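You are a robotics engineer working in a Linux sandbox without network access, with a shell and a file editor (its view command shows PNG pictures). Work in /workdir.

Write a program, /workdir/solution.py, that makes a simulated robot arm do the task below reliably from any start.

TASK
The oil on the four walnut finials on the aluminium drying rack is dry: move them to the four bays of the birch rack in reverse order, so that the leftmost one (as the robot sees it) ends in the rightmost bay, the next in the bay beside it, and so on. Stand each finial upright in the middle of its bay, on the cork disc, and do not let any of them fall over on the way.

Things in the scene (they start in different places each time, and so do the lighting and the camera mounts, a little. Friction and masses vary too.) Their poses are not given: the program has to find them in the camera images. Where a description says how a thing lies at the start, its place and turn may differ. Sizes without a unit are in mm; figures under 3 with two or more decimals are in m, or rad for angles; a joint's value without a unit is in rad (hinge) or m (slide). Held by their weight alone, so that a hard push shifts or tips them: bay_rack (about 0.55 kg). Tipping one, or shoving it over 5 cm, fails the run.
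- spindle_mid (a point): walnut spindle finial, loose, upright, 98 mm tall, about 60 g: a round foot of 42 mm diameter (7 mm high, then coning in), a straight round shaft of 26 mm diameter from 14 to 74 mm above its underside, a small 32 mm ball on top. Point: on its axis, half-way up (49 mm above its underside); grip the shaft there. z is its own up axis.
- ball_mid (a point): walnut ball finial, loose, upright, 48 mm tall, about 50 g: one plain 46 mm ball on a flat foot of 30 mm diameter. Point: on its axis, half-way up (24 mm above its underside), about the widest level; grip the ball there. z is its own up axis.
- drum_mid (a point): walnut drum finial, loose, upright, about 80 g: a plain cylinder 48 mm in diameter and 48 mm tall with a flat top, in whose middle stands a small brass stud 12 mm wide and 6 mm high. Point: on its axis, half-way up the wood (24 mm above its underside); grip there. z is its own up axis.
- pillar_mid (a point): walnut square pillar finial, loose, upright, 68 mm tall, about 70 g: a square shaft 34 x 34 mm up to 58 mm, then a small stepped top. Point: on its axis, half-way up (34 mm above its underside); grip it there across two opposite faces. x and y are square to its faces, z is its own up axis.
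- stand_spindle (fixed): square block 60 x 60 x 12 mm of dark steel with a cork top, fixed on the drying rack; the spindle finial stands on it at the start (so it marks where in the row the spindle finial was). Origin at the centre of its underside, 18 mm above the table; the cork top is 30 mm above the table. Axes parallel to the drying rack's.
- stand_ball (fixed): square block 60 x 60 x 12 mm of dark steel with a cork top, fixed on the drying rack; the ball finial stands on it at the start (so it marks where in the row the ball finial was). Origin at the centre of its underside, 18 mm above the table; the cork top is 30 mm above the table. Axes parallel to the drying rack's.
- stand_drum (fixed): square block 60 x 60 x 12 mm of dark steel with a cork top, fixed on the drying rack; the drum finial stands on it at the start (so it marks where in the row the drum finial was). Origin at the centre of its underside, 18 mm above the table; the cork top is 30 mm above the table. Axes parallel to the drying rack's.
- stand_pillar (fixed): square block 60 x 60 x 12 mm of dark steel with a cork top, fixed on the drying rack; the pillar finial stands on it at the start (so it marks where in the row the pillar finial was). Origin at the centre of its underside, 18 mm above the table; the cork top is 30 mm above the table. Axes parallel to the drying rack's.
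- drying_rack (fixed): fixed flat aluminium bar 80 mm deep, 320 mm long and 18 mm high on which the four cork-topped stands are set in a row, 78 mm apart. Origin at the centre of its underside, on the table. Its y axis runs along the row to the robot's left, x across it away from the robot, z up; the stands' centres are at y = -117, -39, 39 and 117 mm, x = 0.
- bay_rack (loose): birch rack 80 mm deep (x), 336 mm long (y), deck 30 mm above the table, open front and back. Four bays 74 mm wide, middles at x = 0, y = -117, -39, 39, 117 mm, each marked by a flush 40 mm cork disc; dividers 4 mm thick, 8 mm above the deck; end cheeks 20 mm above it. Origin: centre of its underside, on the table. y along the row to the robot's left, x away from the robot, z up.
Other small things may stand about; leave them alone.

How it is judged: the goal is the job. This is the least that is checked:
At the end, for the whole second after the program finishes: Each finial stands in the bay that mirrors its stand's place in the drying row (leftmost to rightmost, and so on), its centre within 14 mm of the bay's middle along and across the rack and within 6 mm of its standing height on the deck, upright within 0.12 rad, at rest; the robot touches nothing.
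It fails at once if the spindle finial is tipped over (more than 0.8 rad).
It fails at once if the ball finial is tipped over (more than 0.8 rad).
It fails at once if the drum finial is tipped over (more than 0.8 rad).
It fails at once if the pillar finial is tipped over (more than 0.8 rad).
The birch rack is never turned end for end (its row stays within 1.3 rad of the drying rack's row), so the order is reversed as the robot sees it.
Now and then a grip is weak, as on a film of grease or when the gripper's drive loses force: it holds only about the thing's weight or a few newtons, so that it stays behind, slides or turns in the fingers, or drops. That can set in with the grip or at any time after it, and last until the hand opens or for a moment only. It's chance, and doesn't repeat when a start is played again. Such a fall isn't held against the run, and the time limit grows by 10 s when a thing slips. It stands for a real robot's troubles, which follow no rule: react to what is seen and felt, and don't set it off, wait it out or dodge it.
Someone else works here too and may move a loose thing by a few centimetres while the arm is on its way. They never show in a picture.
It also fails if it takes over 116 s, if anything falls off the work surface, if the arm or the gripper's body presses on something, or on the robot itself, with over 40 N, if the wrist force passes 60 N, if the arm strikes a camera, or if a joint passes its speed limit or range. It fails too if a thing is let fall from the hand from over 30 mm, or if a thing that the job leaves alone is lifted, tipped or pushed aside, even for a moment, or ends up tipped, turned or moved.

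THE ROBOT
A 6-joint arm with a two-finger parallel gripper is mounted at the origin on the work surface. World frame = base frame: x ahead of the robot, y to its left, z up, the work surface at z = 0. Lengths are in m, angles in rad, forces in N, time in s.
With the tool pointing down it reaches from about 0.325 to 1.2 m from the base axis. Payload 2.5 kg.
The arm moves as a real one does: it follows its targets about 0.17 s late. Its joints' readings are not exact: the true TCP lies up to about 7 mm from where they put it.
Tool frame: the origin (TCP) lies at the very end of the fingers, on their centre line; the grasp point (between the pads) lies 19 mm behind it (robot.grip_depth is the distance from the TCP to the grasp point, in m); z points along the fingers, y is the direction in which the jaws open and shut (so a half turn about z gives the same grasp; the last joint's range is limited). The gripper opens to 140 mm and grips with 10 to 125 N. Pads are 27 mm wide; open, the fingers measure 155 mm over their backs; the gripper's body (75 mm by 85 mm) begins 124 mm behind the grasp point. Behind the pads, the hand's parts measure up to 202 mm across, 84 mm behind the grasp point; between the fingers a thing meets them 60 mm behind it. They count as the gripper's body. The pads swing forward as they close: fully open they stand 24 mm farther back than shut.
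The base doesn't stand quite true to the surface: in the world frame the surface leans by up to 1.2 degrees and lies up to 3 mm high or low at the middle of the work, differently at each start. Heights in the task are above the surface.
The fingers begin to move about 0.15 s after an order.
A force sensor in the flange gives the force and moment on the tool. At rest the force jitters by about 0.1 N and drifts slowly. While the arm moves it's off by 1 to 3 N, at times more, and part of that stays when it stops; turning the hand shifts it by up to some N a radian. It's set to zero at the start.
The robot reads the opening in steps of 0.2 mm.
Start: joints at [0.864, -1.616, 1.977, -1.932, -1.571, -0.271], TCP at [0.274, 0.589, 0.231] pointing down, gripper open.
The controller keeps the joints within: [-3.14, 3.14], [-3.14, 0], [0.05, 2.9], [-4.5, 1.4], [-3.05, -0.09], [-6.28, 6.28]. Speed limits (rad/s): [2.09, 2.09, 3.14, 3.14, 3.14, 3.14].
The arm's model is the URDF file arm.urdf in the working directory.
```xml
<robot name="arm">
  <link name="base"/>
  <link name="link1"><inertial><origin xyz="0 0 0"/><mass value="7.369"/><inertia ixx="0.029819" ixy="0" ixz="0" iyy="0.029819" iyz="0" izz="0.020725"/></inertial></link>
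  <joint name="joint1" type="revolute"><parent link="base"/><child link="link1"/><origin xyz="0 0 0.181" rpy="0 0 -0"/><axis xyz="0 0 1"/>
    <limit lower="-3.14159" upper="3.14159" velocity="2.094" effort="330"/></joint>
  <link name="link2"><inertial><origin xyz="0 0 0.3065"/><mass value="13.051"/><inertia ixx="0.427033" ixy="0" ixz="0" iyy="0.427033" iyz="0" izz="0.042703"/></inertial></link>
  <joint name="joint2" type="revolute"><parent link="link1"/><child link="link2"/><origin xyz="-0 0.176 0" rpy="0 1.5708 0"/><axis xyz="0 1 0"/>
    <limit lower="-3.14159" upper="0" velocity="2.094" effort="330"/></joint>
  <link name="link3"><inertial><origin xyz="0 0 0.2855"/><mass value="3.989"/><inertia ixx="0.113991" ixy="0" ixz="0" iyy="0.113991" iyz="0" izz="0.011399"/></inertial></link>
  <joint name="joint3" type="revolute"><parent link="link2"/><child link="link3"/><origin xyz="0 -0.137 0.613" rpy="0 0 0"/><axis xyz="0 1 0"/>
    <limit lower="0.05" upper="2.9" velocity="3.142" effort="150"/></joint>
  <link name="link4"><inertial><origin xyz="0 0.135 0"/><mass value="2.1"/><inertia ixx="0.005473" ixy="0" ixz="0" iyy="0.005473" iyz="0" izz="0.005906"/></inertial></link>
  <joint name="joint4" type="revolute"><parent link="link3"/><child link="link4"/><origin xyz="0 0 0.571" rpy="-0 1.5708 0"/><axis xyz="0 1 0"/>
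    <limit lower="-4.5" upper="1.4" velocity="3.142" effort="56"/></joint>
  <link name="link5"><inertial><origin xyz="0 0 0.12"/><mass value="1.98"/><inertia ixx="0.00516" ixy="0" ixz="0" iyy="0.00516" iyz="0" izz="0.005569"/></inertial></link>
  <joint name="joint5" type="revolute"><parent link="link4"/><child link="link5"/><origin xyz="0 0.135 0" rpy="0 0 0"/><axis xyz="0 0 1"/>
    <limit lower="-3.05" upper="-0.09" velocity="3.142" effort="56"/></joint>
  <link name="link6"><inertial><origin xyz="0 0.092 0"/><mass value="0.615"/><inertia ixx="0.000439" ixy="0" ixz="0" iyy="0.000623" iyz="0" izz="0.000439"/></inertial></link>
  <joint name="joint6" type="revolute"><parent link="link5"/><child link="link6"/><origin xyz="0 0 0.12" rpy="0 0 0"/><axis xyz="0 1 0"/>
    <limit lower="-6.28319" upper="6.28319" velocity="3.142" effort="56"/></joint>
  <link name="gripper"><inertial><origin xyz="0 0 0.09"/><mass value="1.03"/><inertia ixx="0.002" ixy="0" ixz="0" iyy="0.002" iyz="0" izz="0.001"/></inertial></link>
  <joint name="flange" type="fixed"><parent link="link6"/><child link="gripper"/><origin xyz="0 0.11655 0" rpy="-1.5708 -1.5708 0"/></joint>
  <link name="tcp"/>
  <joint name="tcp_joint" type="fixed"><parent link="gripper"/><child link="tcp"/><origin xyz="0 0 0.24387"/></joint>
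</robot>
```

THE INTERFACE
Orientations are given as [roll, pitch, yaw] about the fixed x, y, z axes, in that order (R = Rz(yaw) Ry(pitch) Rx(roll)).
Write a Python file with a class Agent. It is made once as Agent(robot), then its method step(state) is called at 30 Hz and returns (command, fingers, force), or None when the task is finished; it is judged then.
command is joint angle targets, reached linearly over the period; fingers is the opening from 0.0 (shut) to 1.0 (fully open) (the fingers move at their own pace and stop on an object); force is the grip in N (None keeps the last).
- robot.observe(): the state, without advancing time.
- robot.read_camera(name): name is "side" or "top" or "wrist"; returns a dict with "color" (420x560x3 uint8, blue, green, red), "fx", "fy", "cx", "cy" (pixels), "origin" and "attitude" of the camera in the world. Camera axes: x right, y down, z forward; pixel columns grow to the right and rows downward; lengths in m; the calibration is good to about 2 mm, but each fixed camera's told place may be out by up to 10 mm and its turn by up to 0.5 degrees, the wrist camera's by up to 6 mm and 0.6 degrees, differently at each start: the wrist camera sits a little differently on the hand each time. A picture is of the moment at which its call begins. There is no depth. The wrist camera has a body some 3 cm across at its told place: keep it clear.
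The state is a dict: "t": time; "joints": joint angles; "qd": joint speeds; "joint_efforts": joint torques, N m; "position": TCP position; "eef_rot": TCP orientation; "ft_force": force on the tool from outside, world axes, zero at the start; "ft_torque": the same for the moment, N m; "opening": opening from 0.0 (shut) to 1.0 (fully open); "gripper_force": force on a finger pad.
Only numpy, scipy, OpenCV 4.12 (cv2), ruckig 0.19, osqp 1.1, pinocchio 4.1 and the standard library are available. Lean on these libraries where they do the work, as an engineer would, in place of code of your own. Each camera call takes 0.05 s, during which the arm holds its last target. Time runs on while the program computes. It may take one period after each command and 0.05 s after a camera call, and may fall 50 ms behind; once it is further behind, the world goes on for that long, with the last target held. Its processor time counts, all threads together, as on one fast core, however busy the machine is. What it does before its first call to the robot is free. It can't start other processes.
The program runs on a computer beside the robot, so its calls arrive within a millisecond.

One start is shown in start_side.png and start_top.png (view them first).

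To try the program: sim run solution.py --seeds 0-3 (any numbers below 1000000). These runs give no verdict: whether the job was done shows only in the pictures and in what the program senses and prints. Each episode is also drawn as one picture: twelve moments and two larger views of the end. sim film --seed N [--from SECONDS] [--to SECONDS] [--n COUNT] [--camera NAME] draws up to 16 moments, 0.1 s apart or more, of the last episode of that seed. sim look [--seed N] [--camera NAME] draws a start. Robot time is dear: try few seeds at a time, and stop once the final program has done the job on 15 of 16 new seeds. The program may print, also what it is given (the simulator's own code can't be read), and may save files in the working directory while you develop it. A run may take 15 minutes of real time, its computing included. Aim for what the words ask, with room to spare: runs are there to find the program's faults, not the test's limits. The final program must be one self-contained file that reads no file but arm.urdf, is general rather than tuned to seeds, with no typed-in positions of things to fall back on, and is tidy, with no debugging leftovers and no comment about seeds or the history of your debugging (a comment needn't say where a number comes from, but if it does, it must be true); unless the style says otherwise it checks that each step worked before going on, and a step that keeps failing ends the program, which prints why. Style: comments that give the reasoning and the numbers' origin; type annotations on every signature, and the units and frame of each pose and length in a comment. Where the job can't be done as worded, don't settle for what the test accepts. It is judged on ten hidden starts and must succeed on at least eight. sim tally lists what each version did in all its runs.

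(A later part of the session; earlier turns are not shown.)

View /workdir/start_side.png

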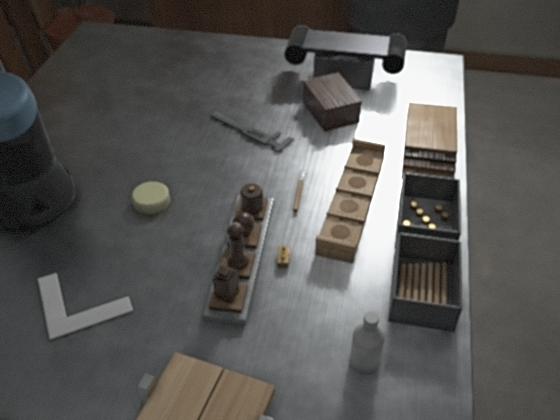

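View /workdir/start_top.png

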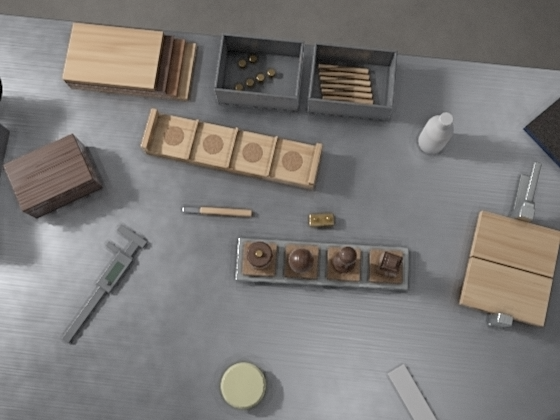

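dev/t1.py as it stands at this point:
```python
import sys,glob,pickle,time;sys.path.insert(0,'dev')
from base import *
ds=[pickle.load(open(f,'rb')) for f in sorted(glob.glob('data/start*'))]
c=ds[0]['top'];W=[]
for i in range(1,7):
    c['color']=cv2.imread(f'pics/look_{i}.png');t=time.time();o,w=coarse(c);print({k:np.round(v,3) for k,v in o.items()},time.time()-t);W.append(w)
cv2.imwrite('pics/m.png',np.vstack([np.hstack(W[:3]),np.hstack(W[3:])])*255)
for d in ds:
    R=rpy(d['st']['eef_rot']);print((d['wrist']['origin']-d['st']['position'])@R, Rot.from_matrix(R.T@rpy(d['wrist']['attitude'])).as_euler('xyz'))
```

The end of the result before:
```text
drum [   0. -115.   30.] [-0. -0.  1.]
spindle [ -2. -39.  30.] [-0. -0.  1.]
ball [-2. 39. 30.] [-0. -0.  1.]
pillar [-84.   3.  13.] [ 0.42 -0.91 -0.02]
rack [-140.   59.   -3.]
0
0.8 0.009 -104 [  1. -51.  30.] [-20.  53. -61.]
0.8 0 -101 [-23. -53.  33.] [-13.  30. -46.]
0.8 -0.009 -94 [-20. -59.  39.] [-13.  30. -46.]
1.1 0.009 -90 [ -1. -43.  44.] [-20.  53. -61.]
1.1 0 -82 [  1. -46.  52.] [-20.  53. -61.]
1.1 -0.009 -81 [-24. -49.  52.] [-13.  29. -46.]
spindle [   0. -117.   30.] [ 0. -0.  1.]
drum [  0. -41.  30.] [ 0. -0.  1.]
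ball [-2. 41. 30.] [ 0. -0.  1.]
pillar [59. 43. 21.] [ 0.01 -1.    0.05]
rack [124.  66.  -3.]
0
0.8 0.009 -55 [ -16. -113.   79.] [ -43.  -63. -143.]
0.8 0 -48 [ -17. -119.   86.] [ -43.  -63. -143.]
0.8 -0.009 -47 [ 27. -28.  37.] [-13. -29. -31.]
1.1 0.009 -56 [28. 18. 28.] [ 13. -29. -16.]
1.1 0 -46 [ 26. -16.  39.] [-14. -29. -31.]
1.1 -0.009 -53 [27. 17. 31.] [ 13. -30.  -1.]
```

```bash
cd /workdir && awk 'length>100' solution.py; python3 -m pyflakes solution.py 2>/dev/null; sim run solution.py --seeds 100-103
```

```text
seed 100: ran (59.03 s, 3.16 s of it while the program computed)
  peaks (forces smoothed over 0.04 s; joint_speed as a share of its limit): {'wrist_N': 12.5, 'joint_speed': 0.38}
  printed:
    Done: all four finials stand in their bays.
seed 101: ran (59.81 s, 3.08 s of it while the program computed)
  peaks (forces smoothed over 0.04 s; joint_speed as a share of its limit): {'wrist_N': 14.55, 'joint_speed': 0.5}
  printed:
    Done: all four finials stand in their bays.
seed 102: ran (73.27 s, 2.77 s of it while the program computed)
  peaks (forces smoothed over 0.04 s; joint_speed as a share of its limit): {'wrist_N': 11.23, 'joint_speed': 0.38}; upsets: ['bay_rack was moved 26 mm at 8.2 s']
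  printed:
    24.3 s, pillar: the grip is weak.
    43.2 s, ball: the grip is weak.
    Done: all four finials stand in their bays.
seed 103: ran (57.87 s, 3.33 s of it while the program computed)
  peaks (forces smoothed over 0.04 s; joint_speed as a share of its limit): {'wrist_N': 12.7, 'joint_speed': 0.54}; upsets: ['bay_rack was moved 18 mm at 7.2 s']
  printed:
    Done: all four finials stand in their bays.
seed 100 drawn, picture: /workdir/pics/film_37_100.png
seed 101 drawn, picture: /workdir/pics/film_37_101.png
seed 102 drawn, picture: /workdir/pics/film_37_102.png
seed 103 drawn, picture: /workdir/pics/film_37_103.png
4 run
```

View /workdir/pics/film_37_100.png

View /workdir/pics/film_37_101.png

View /workdir/pics/film_37_102.png

View /workdir/pics/film_37_103.png

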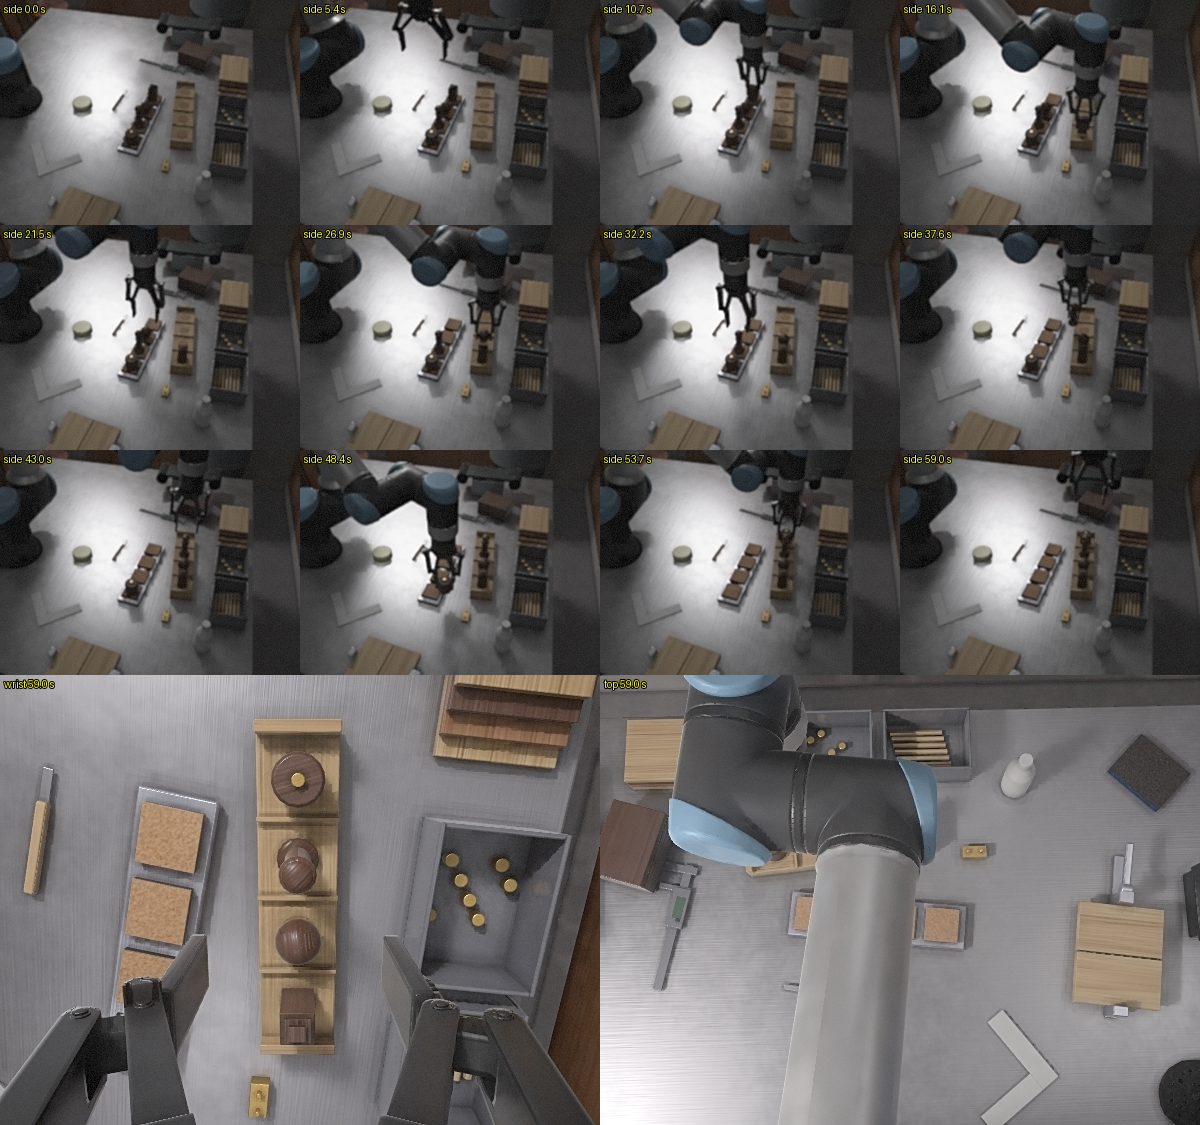

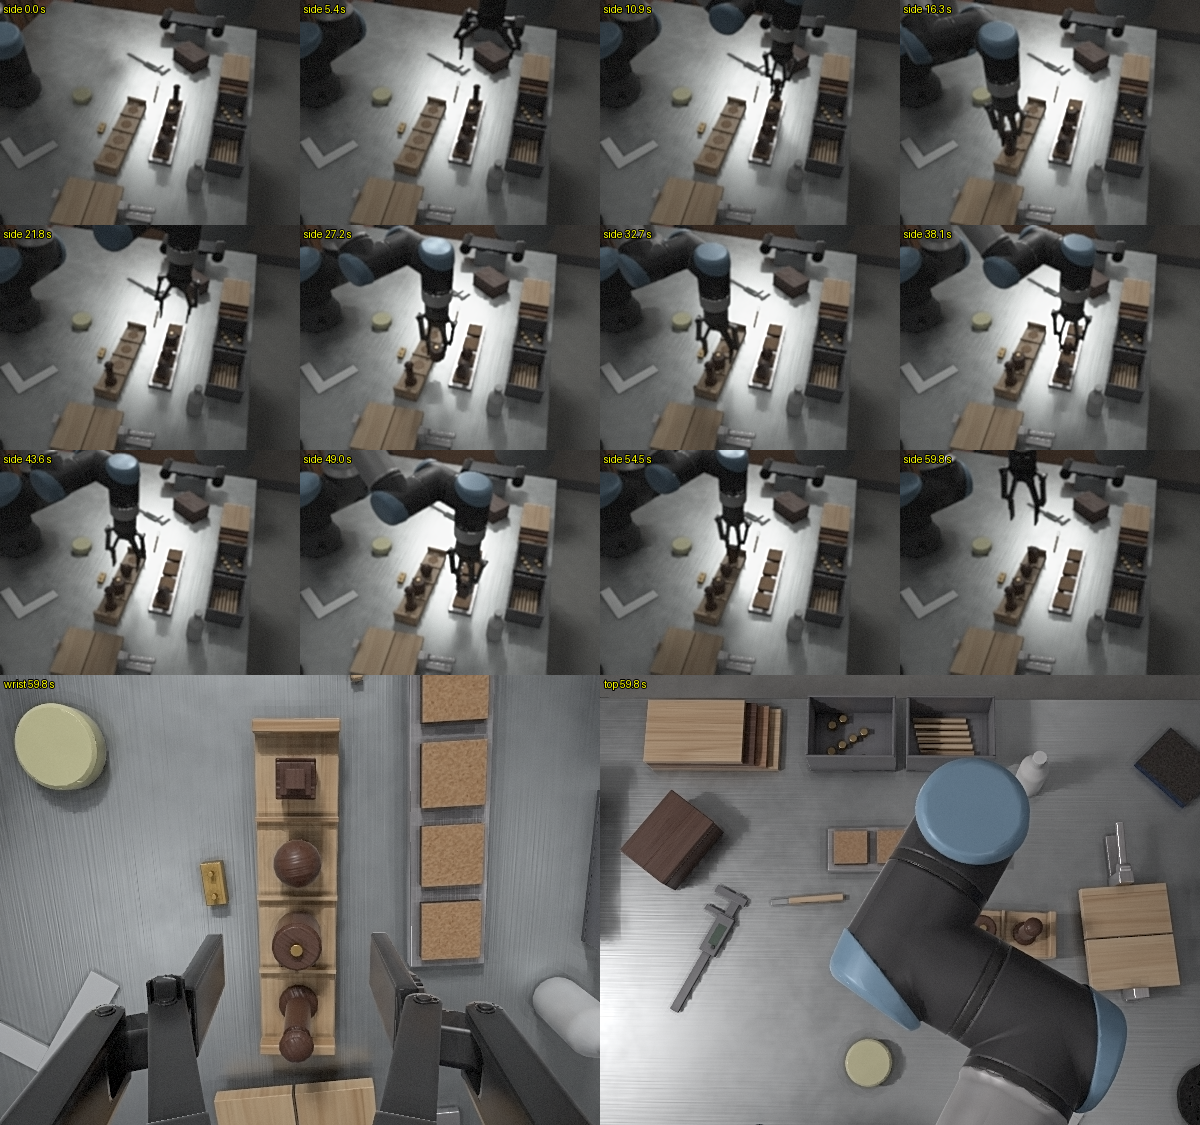

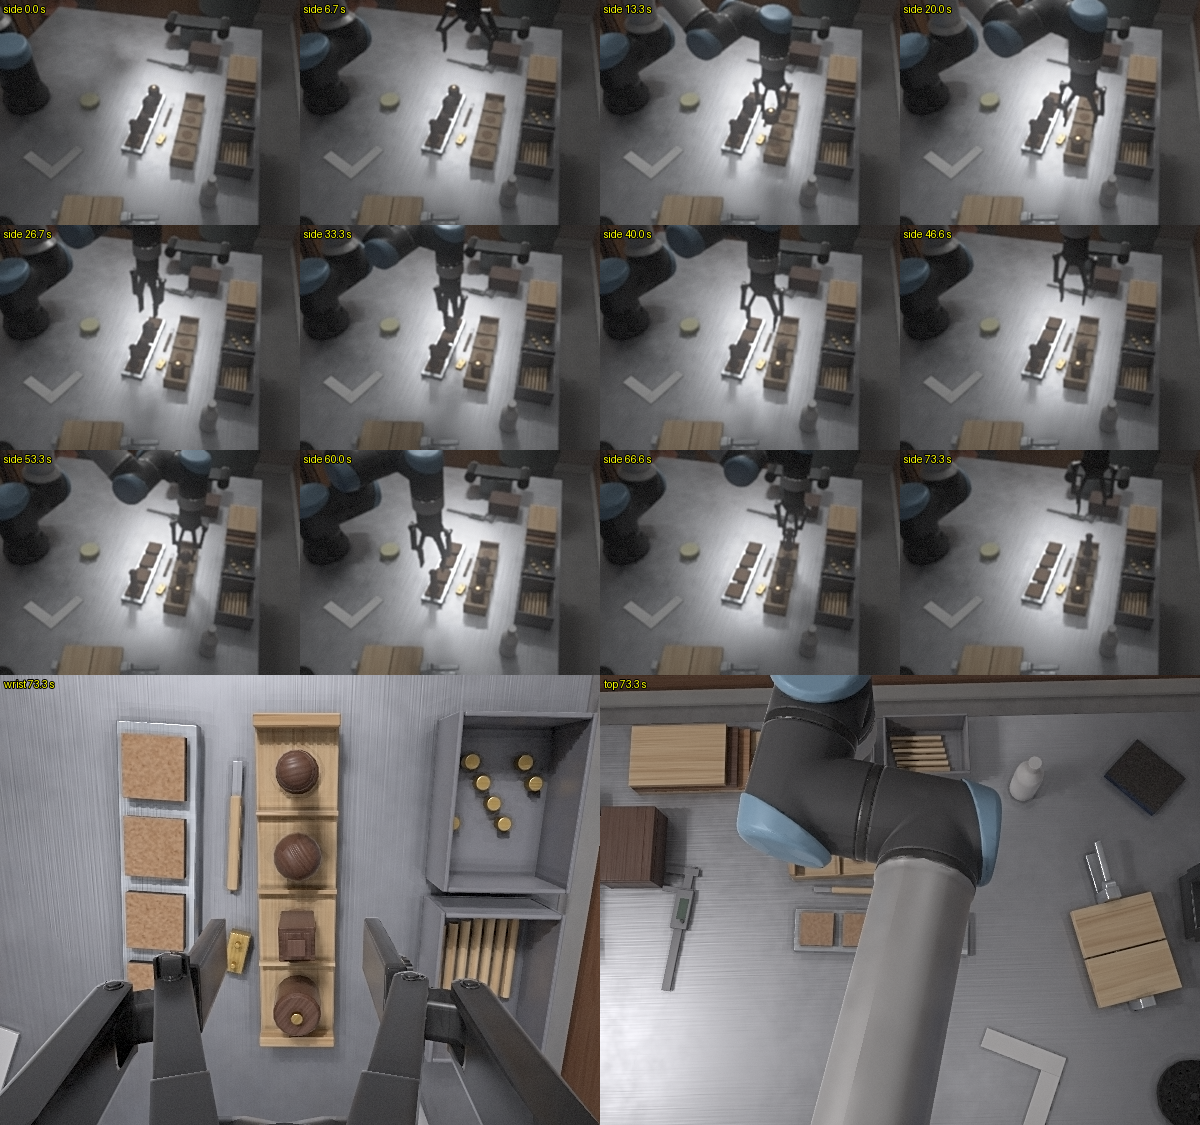

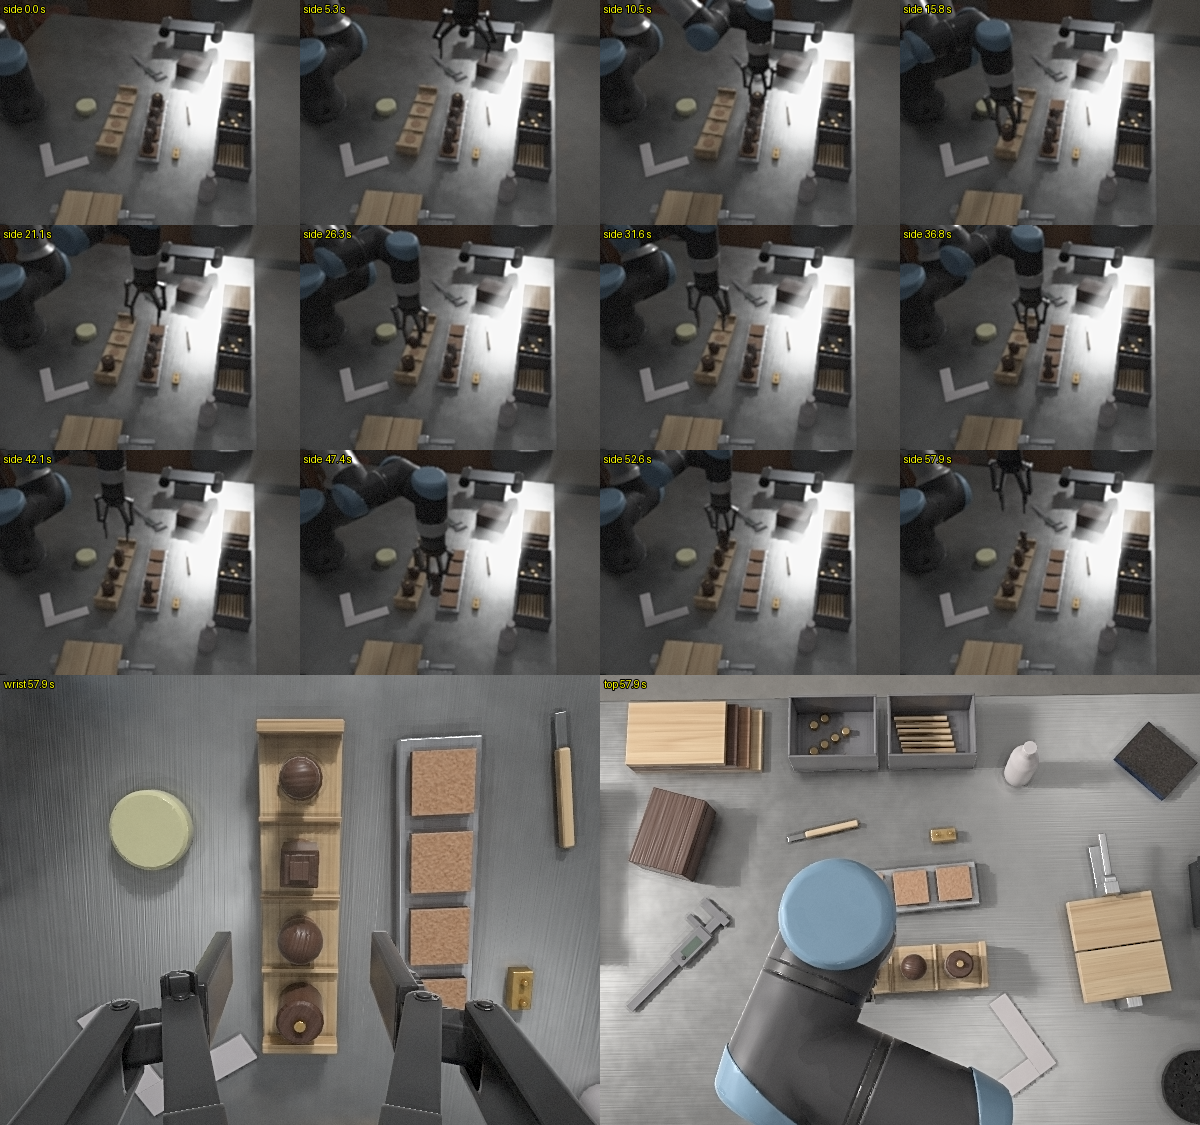

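```bash
cd /workdir && sim run solution.py --seeds 104-107
```

```text
seed 104: ran (68.13 s, 3.79 s of it while the program computed)
  peaks (forces smoothed over 0.04 s; joint_speed as a share of its limit): {'wrist_N': 14.22, 'joint_speed': 0.39}
  printed:
    36.6 s, spindle: the grip is weak.
    Done: all four finials stand in their bays.
seed 105: ran (61.52 s, 3.48 s of it while the program computed)
  peaks (forces smoothed over 0.04 s; joint_speed as a share of its limit): {'wrist_N': 11.02, 'joint_speed': 0.39}; upsets: ['bay_rack was moved 29 mm at 14.2 s']
  printed:
    Done: all four finials stand in their bays.
seed 106: ran (69.76 s, 3.62 s of it while the program computed)
  peaks (forces smoothed over 0.04 s; joint_speed as a share of its limit): {'wrist_N': 17.89, 'joint_speed': 0.53}
  printed:
    11.2 s, drum: the grip is weak.
    Done: all four finials stand in their bays.
seed 107: ran (61.92 s, 4.6 s of it while the program computed)
  peaks (forces smoothed over 0.04 s; joint_speed as a share of its limit): {'wrist_N': 10.96, 'joint_speed': 0.42}
  printed:
    Done: all four finials stand in their bays.
seed 104 drawn, picture: /workdir/pics/film_41_104.png
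seed 105 drawn, picture: /workdir/pics/film_41_105.png
seed 106 drawn, picture: /workdir/pics/film_41_106.png
seed 107 drawn, picture: /workdir/pics/film_41_107.png
4 run
```

```bash
cd /workdir && cat > dev/ends.py <<'E'
import sys,glob,cv2,numpy as np
rows=[]
for s in sys.argv[1:]:
    f=sorted(glob.glob(f'pics/film_*_{s}.png'))[-1];im=cv2.imread(f)
    a=cv2.resize(np.clip(im[60:200,70:240]*1.6,0,255).astype(np.uint8),None,fx=3.2,fy=3.2,interpolation=cv2.INTER_CUBIC)[:448,60:460]
    b=im[675:1123,100:500].copy();cv2.putText(b,s,(5,440),0,1,(0,255,255),2)
    rows.append(np.vstack([a,b]))
cv2.imwrite('pics/m.png',np.hstack(rows))
E
python3 dev/ends.py 104 105 106 107
```

View /workdir/pics/m.png

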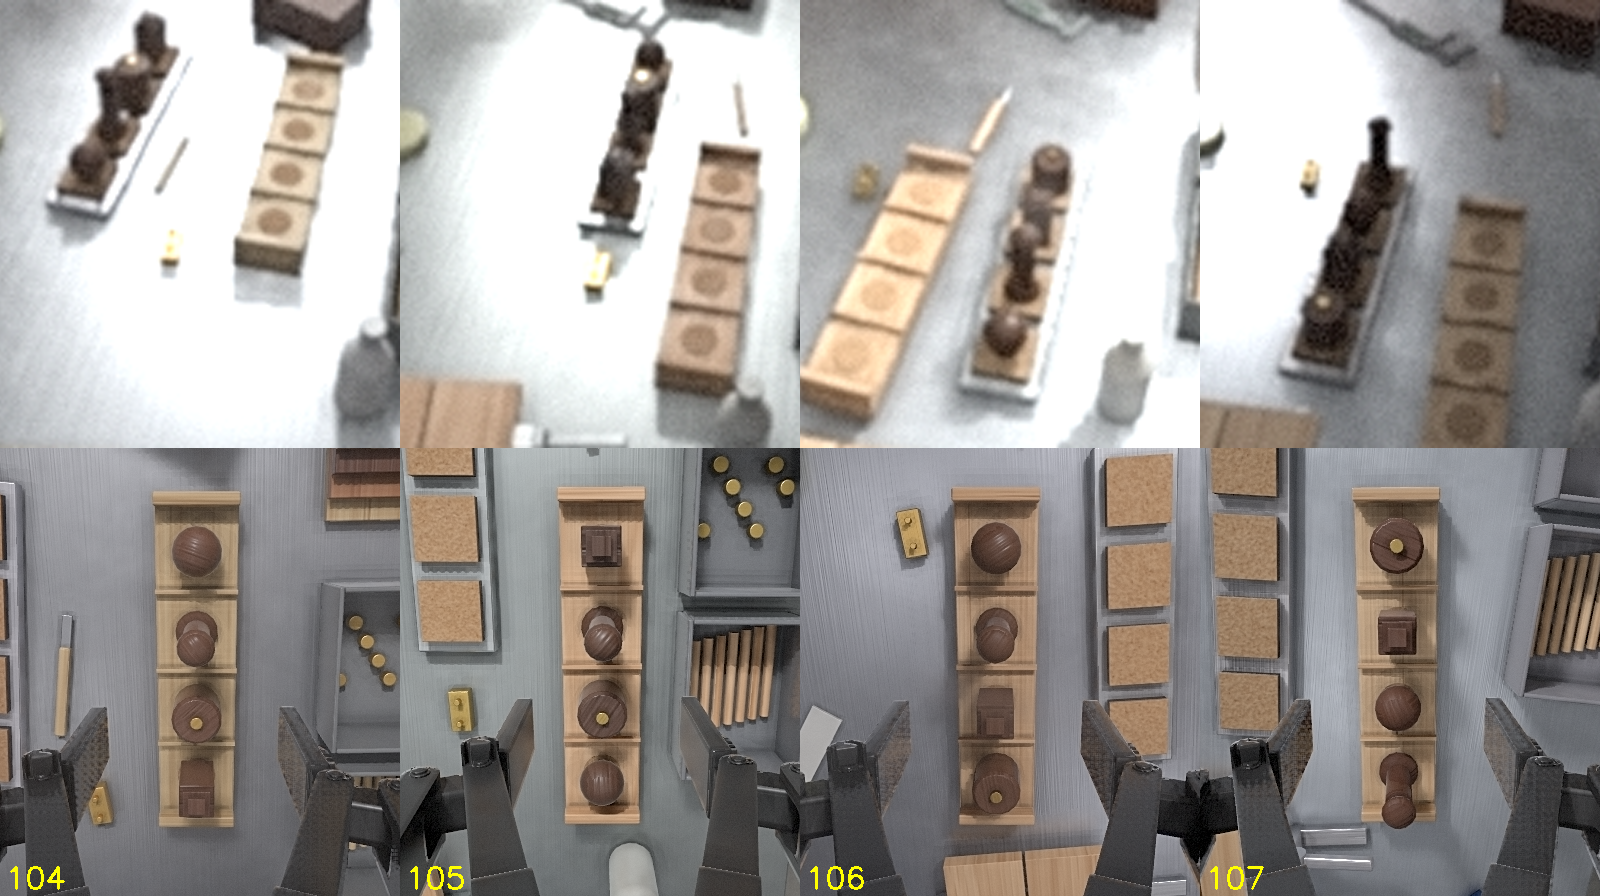

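```bash
cd /workdir && sim run solution.py --seeds 108-111 && python3 dev/ends.py 108 109 110 111
```

View /workdir/pics/m.png

```text
seed 108: ran (71.67 s, 4.15 s of it while the program computed)
  peaks (forces smoothed over 0.04 s; joint_speed as a share of its limit): {'wrist_N': 10.84, 'joint_speed': 0.43}; upsets: ['bay_rack was moved 27 mm at 22.6 s']
  printed:
    12.2 s, ball: the grip is weak.
    Done: all four finials stand in their bays.
seed 109: ran (61.77 s, 3.95 s of it while the program computed)
  peaks (forces smoothed over 0.04 s; joint_speed as a share of its limit): {'wrist_N': 15.39, 'joint_speed': 0.49}
  printed:
    Done: all four finials stand in their bays.
seed 110: ran (61.88 s, 4.16 s of it while the program computed)
  peaks (forces smoothed over 0.04 s; joint_speed as a share of its limit): {'wrist_N': 15.93, 'joint_speed': 0.55}
  printed:
    Done: all four finials stand in their bays.
seed 111: ran (60.0 s, 3.52 s of it while the program computed)
  peaks (forces smoothed over 0.04 s; joint_speed as a share of its limit): {'wrist_N': 11.3, 'joint_speed': 0.41}
  printed:
    Done: all four finials stand in their bays.
seed 108 drawn, picture: /workdir/pics/film_45_108.png
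seed 109 drawn, picture: /workdir/pics/film_45_109.png
seed 110 drawn, picture: /workdir/pics/film_45_110.png
seed 111 drawn, picture: /workdir/pics/film_45_111.png
4 run
```

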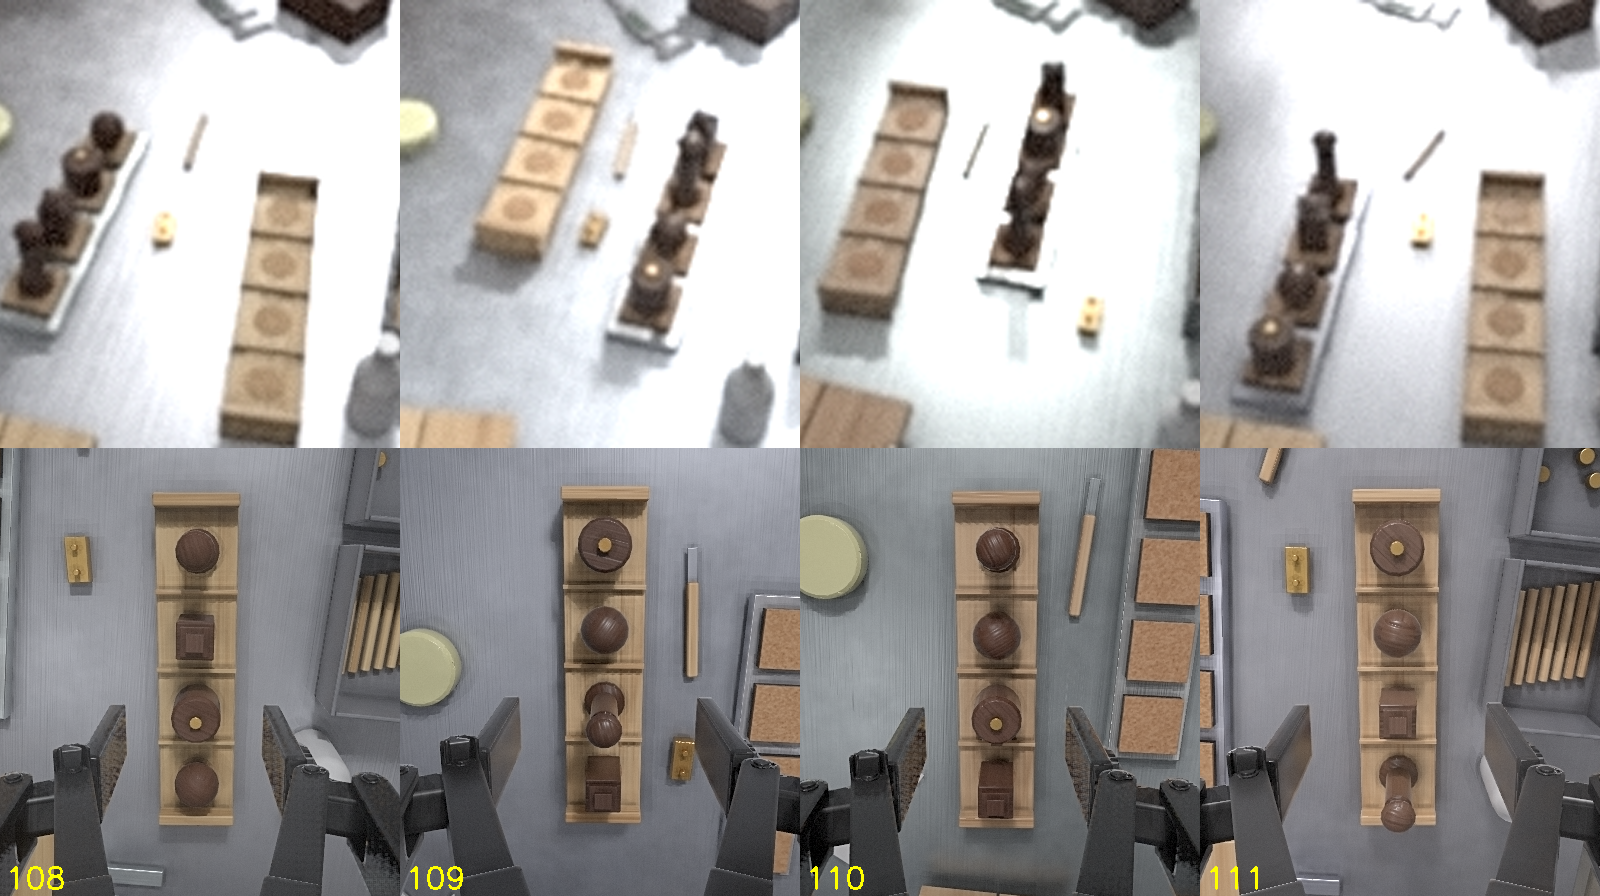

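```bash
cd /workdir && sim run solution.py --seeds 112-115 && python3 dev/ends.py 112 113 114 115; sim tally | tail -3
```

View /workdir/pics/m.png

```text
seed 112: ran (60.83 s, 3.98 s of it while the program computed)
  peaks (forces smoothed over 0.04 s; joint_speed as a share of its limit): {'wrist_N': 11.11, 'joint_speed': 0.39}
  printed:
    Done: all four finials stand in their bays.
seed 113: ran (69.2 s, 4.07 s of it while the program computed)
  peaks (forces smoothed over 0.04 s; joint_speed as a share of its limit): {'wrist_N': 12.62, 'joint_speed': 0.4}
  printed:
    35.8 s, drum: the grip is weak.
    Done: all four finials stand in their bays.
seed 114: ran (68.47 s, 3.9 s of it while the program computed)
  peaks (forces smoothed over 0.04 s; joint_speed as a share of its limit): {'wrist_N': 17.14, 'joint_speed': 0.59}
  printed:
    37.4 s, ball: the grip is weak.
    Done: all four finials stand in their bays.
seed 115: ran (60.57 s, 4.08 s of it while the program computed)
  peaks (forces smoothed over 0.04 s; joint_speed as a share of its limit): {'wrist_N': 13.47, 'joint_speed': 0.51}
  printed:
    Done: all four finials stand in their bays.
seed 112 drawn, picture: /workdir/pics/film_49_112.png
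seed 113 drawn, picture: /workdir/pics/film_49_113.png
seed 114 drawn, picture: /workdir/pics/film_49_114.png
seed 115 drawn, picture: /workdir/pics/film_49_115.png
4 run
version 17, dev/run.py: 2 runs, on seeds 18-19; peak wrist force 17 N, highest fall 45 mm, largest shift of a thing to be left alone 0 mm
version 18, dev/run.py: 2 runs, on seeds 20-21; peak wrist force 3 N, highest fall 45 mm, largest shift of a thing to be left alone 0 mm
version 19, solution.py as it stands: 16 runs, on seeds 100-115; peak wrist force 18 N, highest fall 0 mm, largest shift of a thing to be left alone 0 mm
```

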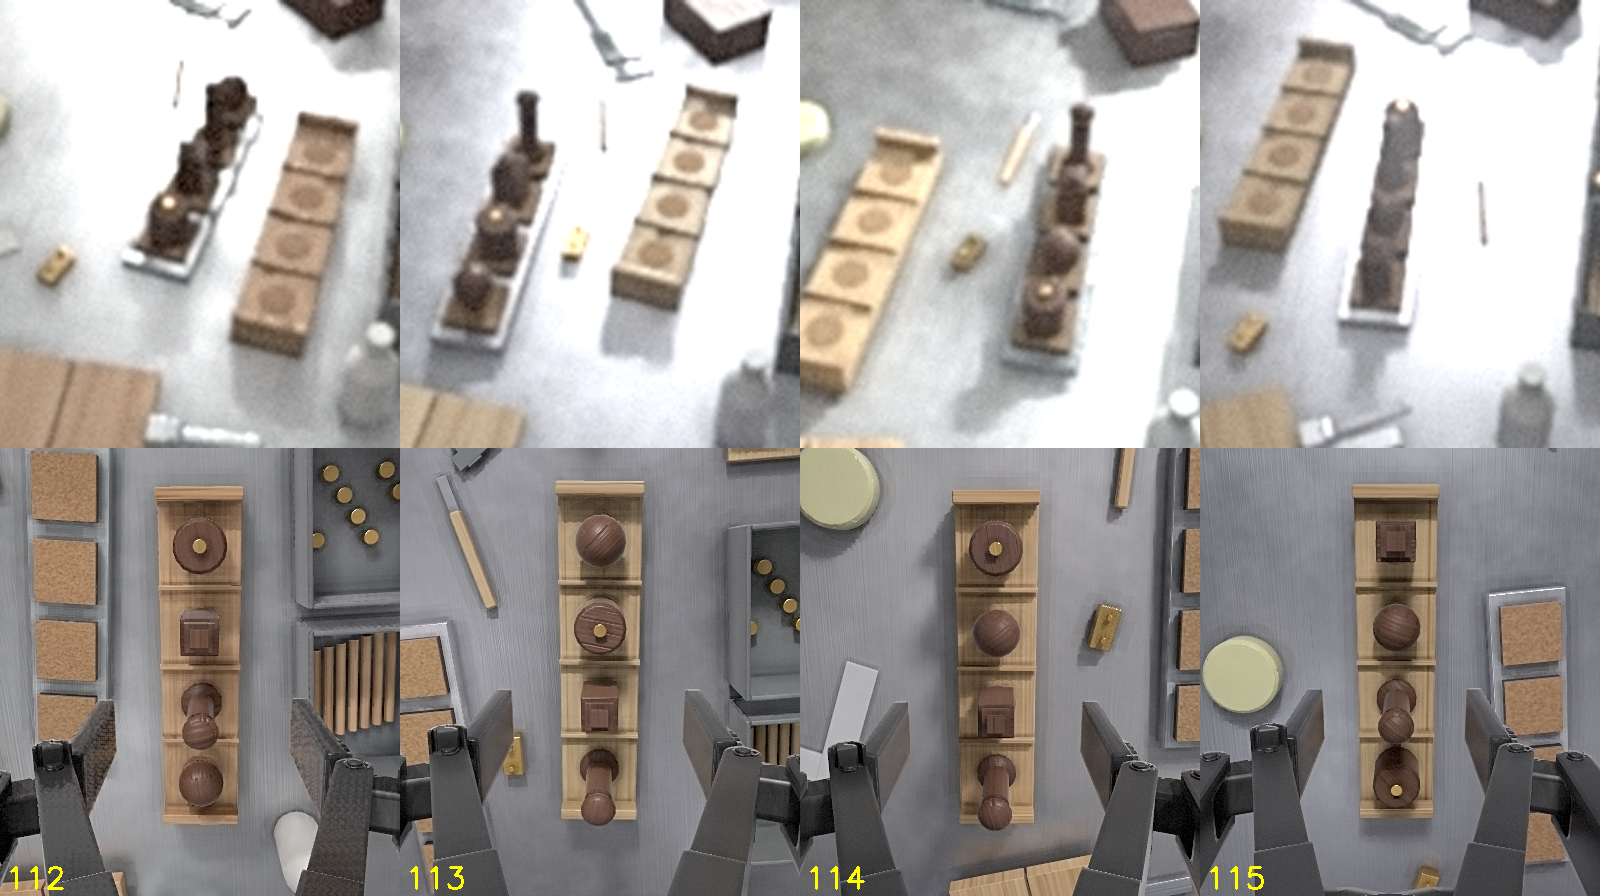

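```bash
cd /workdir && grep -nEi 'seed|debug|todo|open\(|imwrite|pickle|print\(' solution.py; wc -l solution.py; sim tally | tail -1
```

```text
1026:                    print("Done: all four finials stand in their bays.")
1030:            print(f"Stopped: {reason}.")
1158:                print(f"{self.arm.state['t']:.1f} s, {finial.name}: {reason}.")
1339 solution.py
version 19, solution.py as it stands: 16 runs, on seeds 100-115; peak wrist force 18 N, highest fall 0 mm, largest shift of a thing to be left alone 0 mm
```

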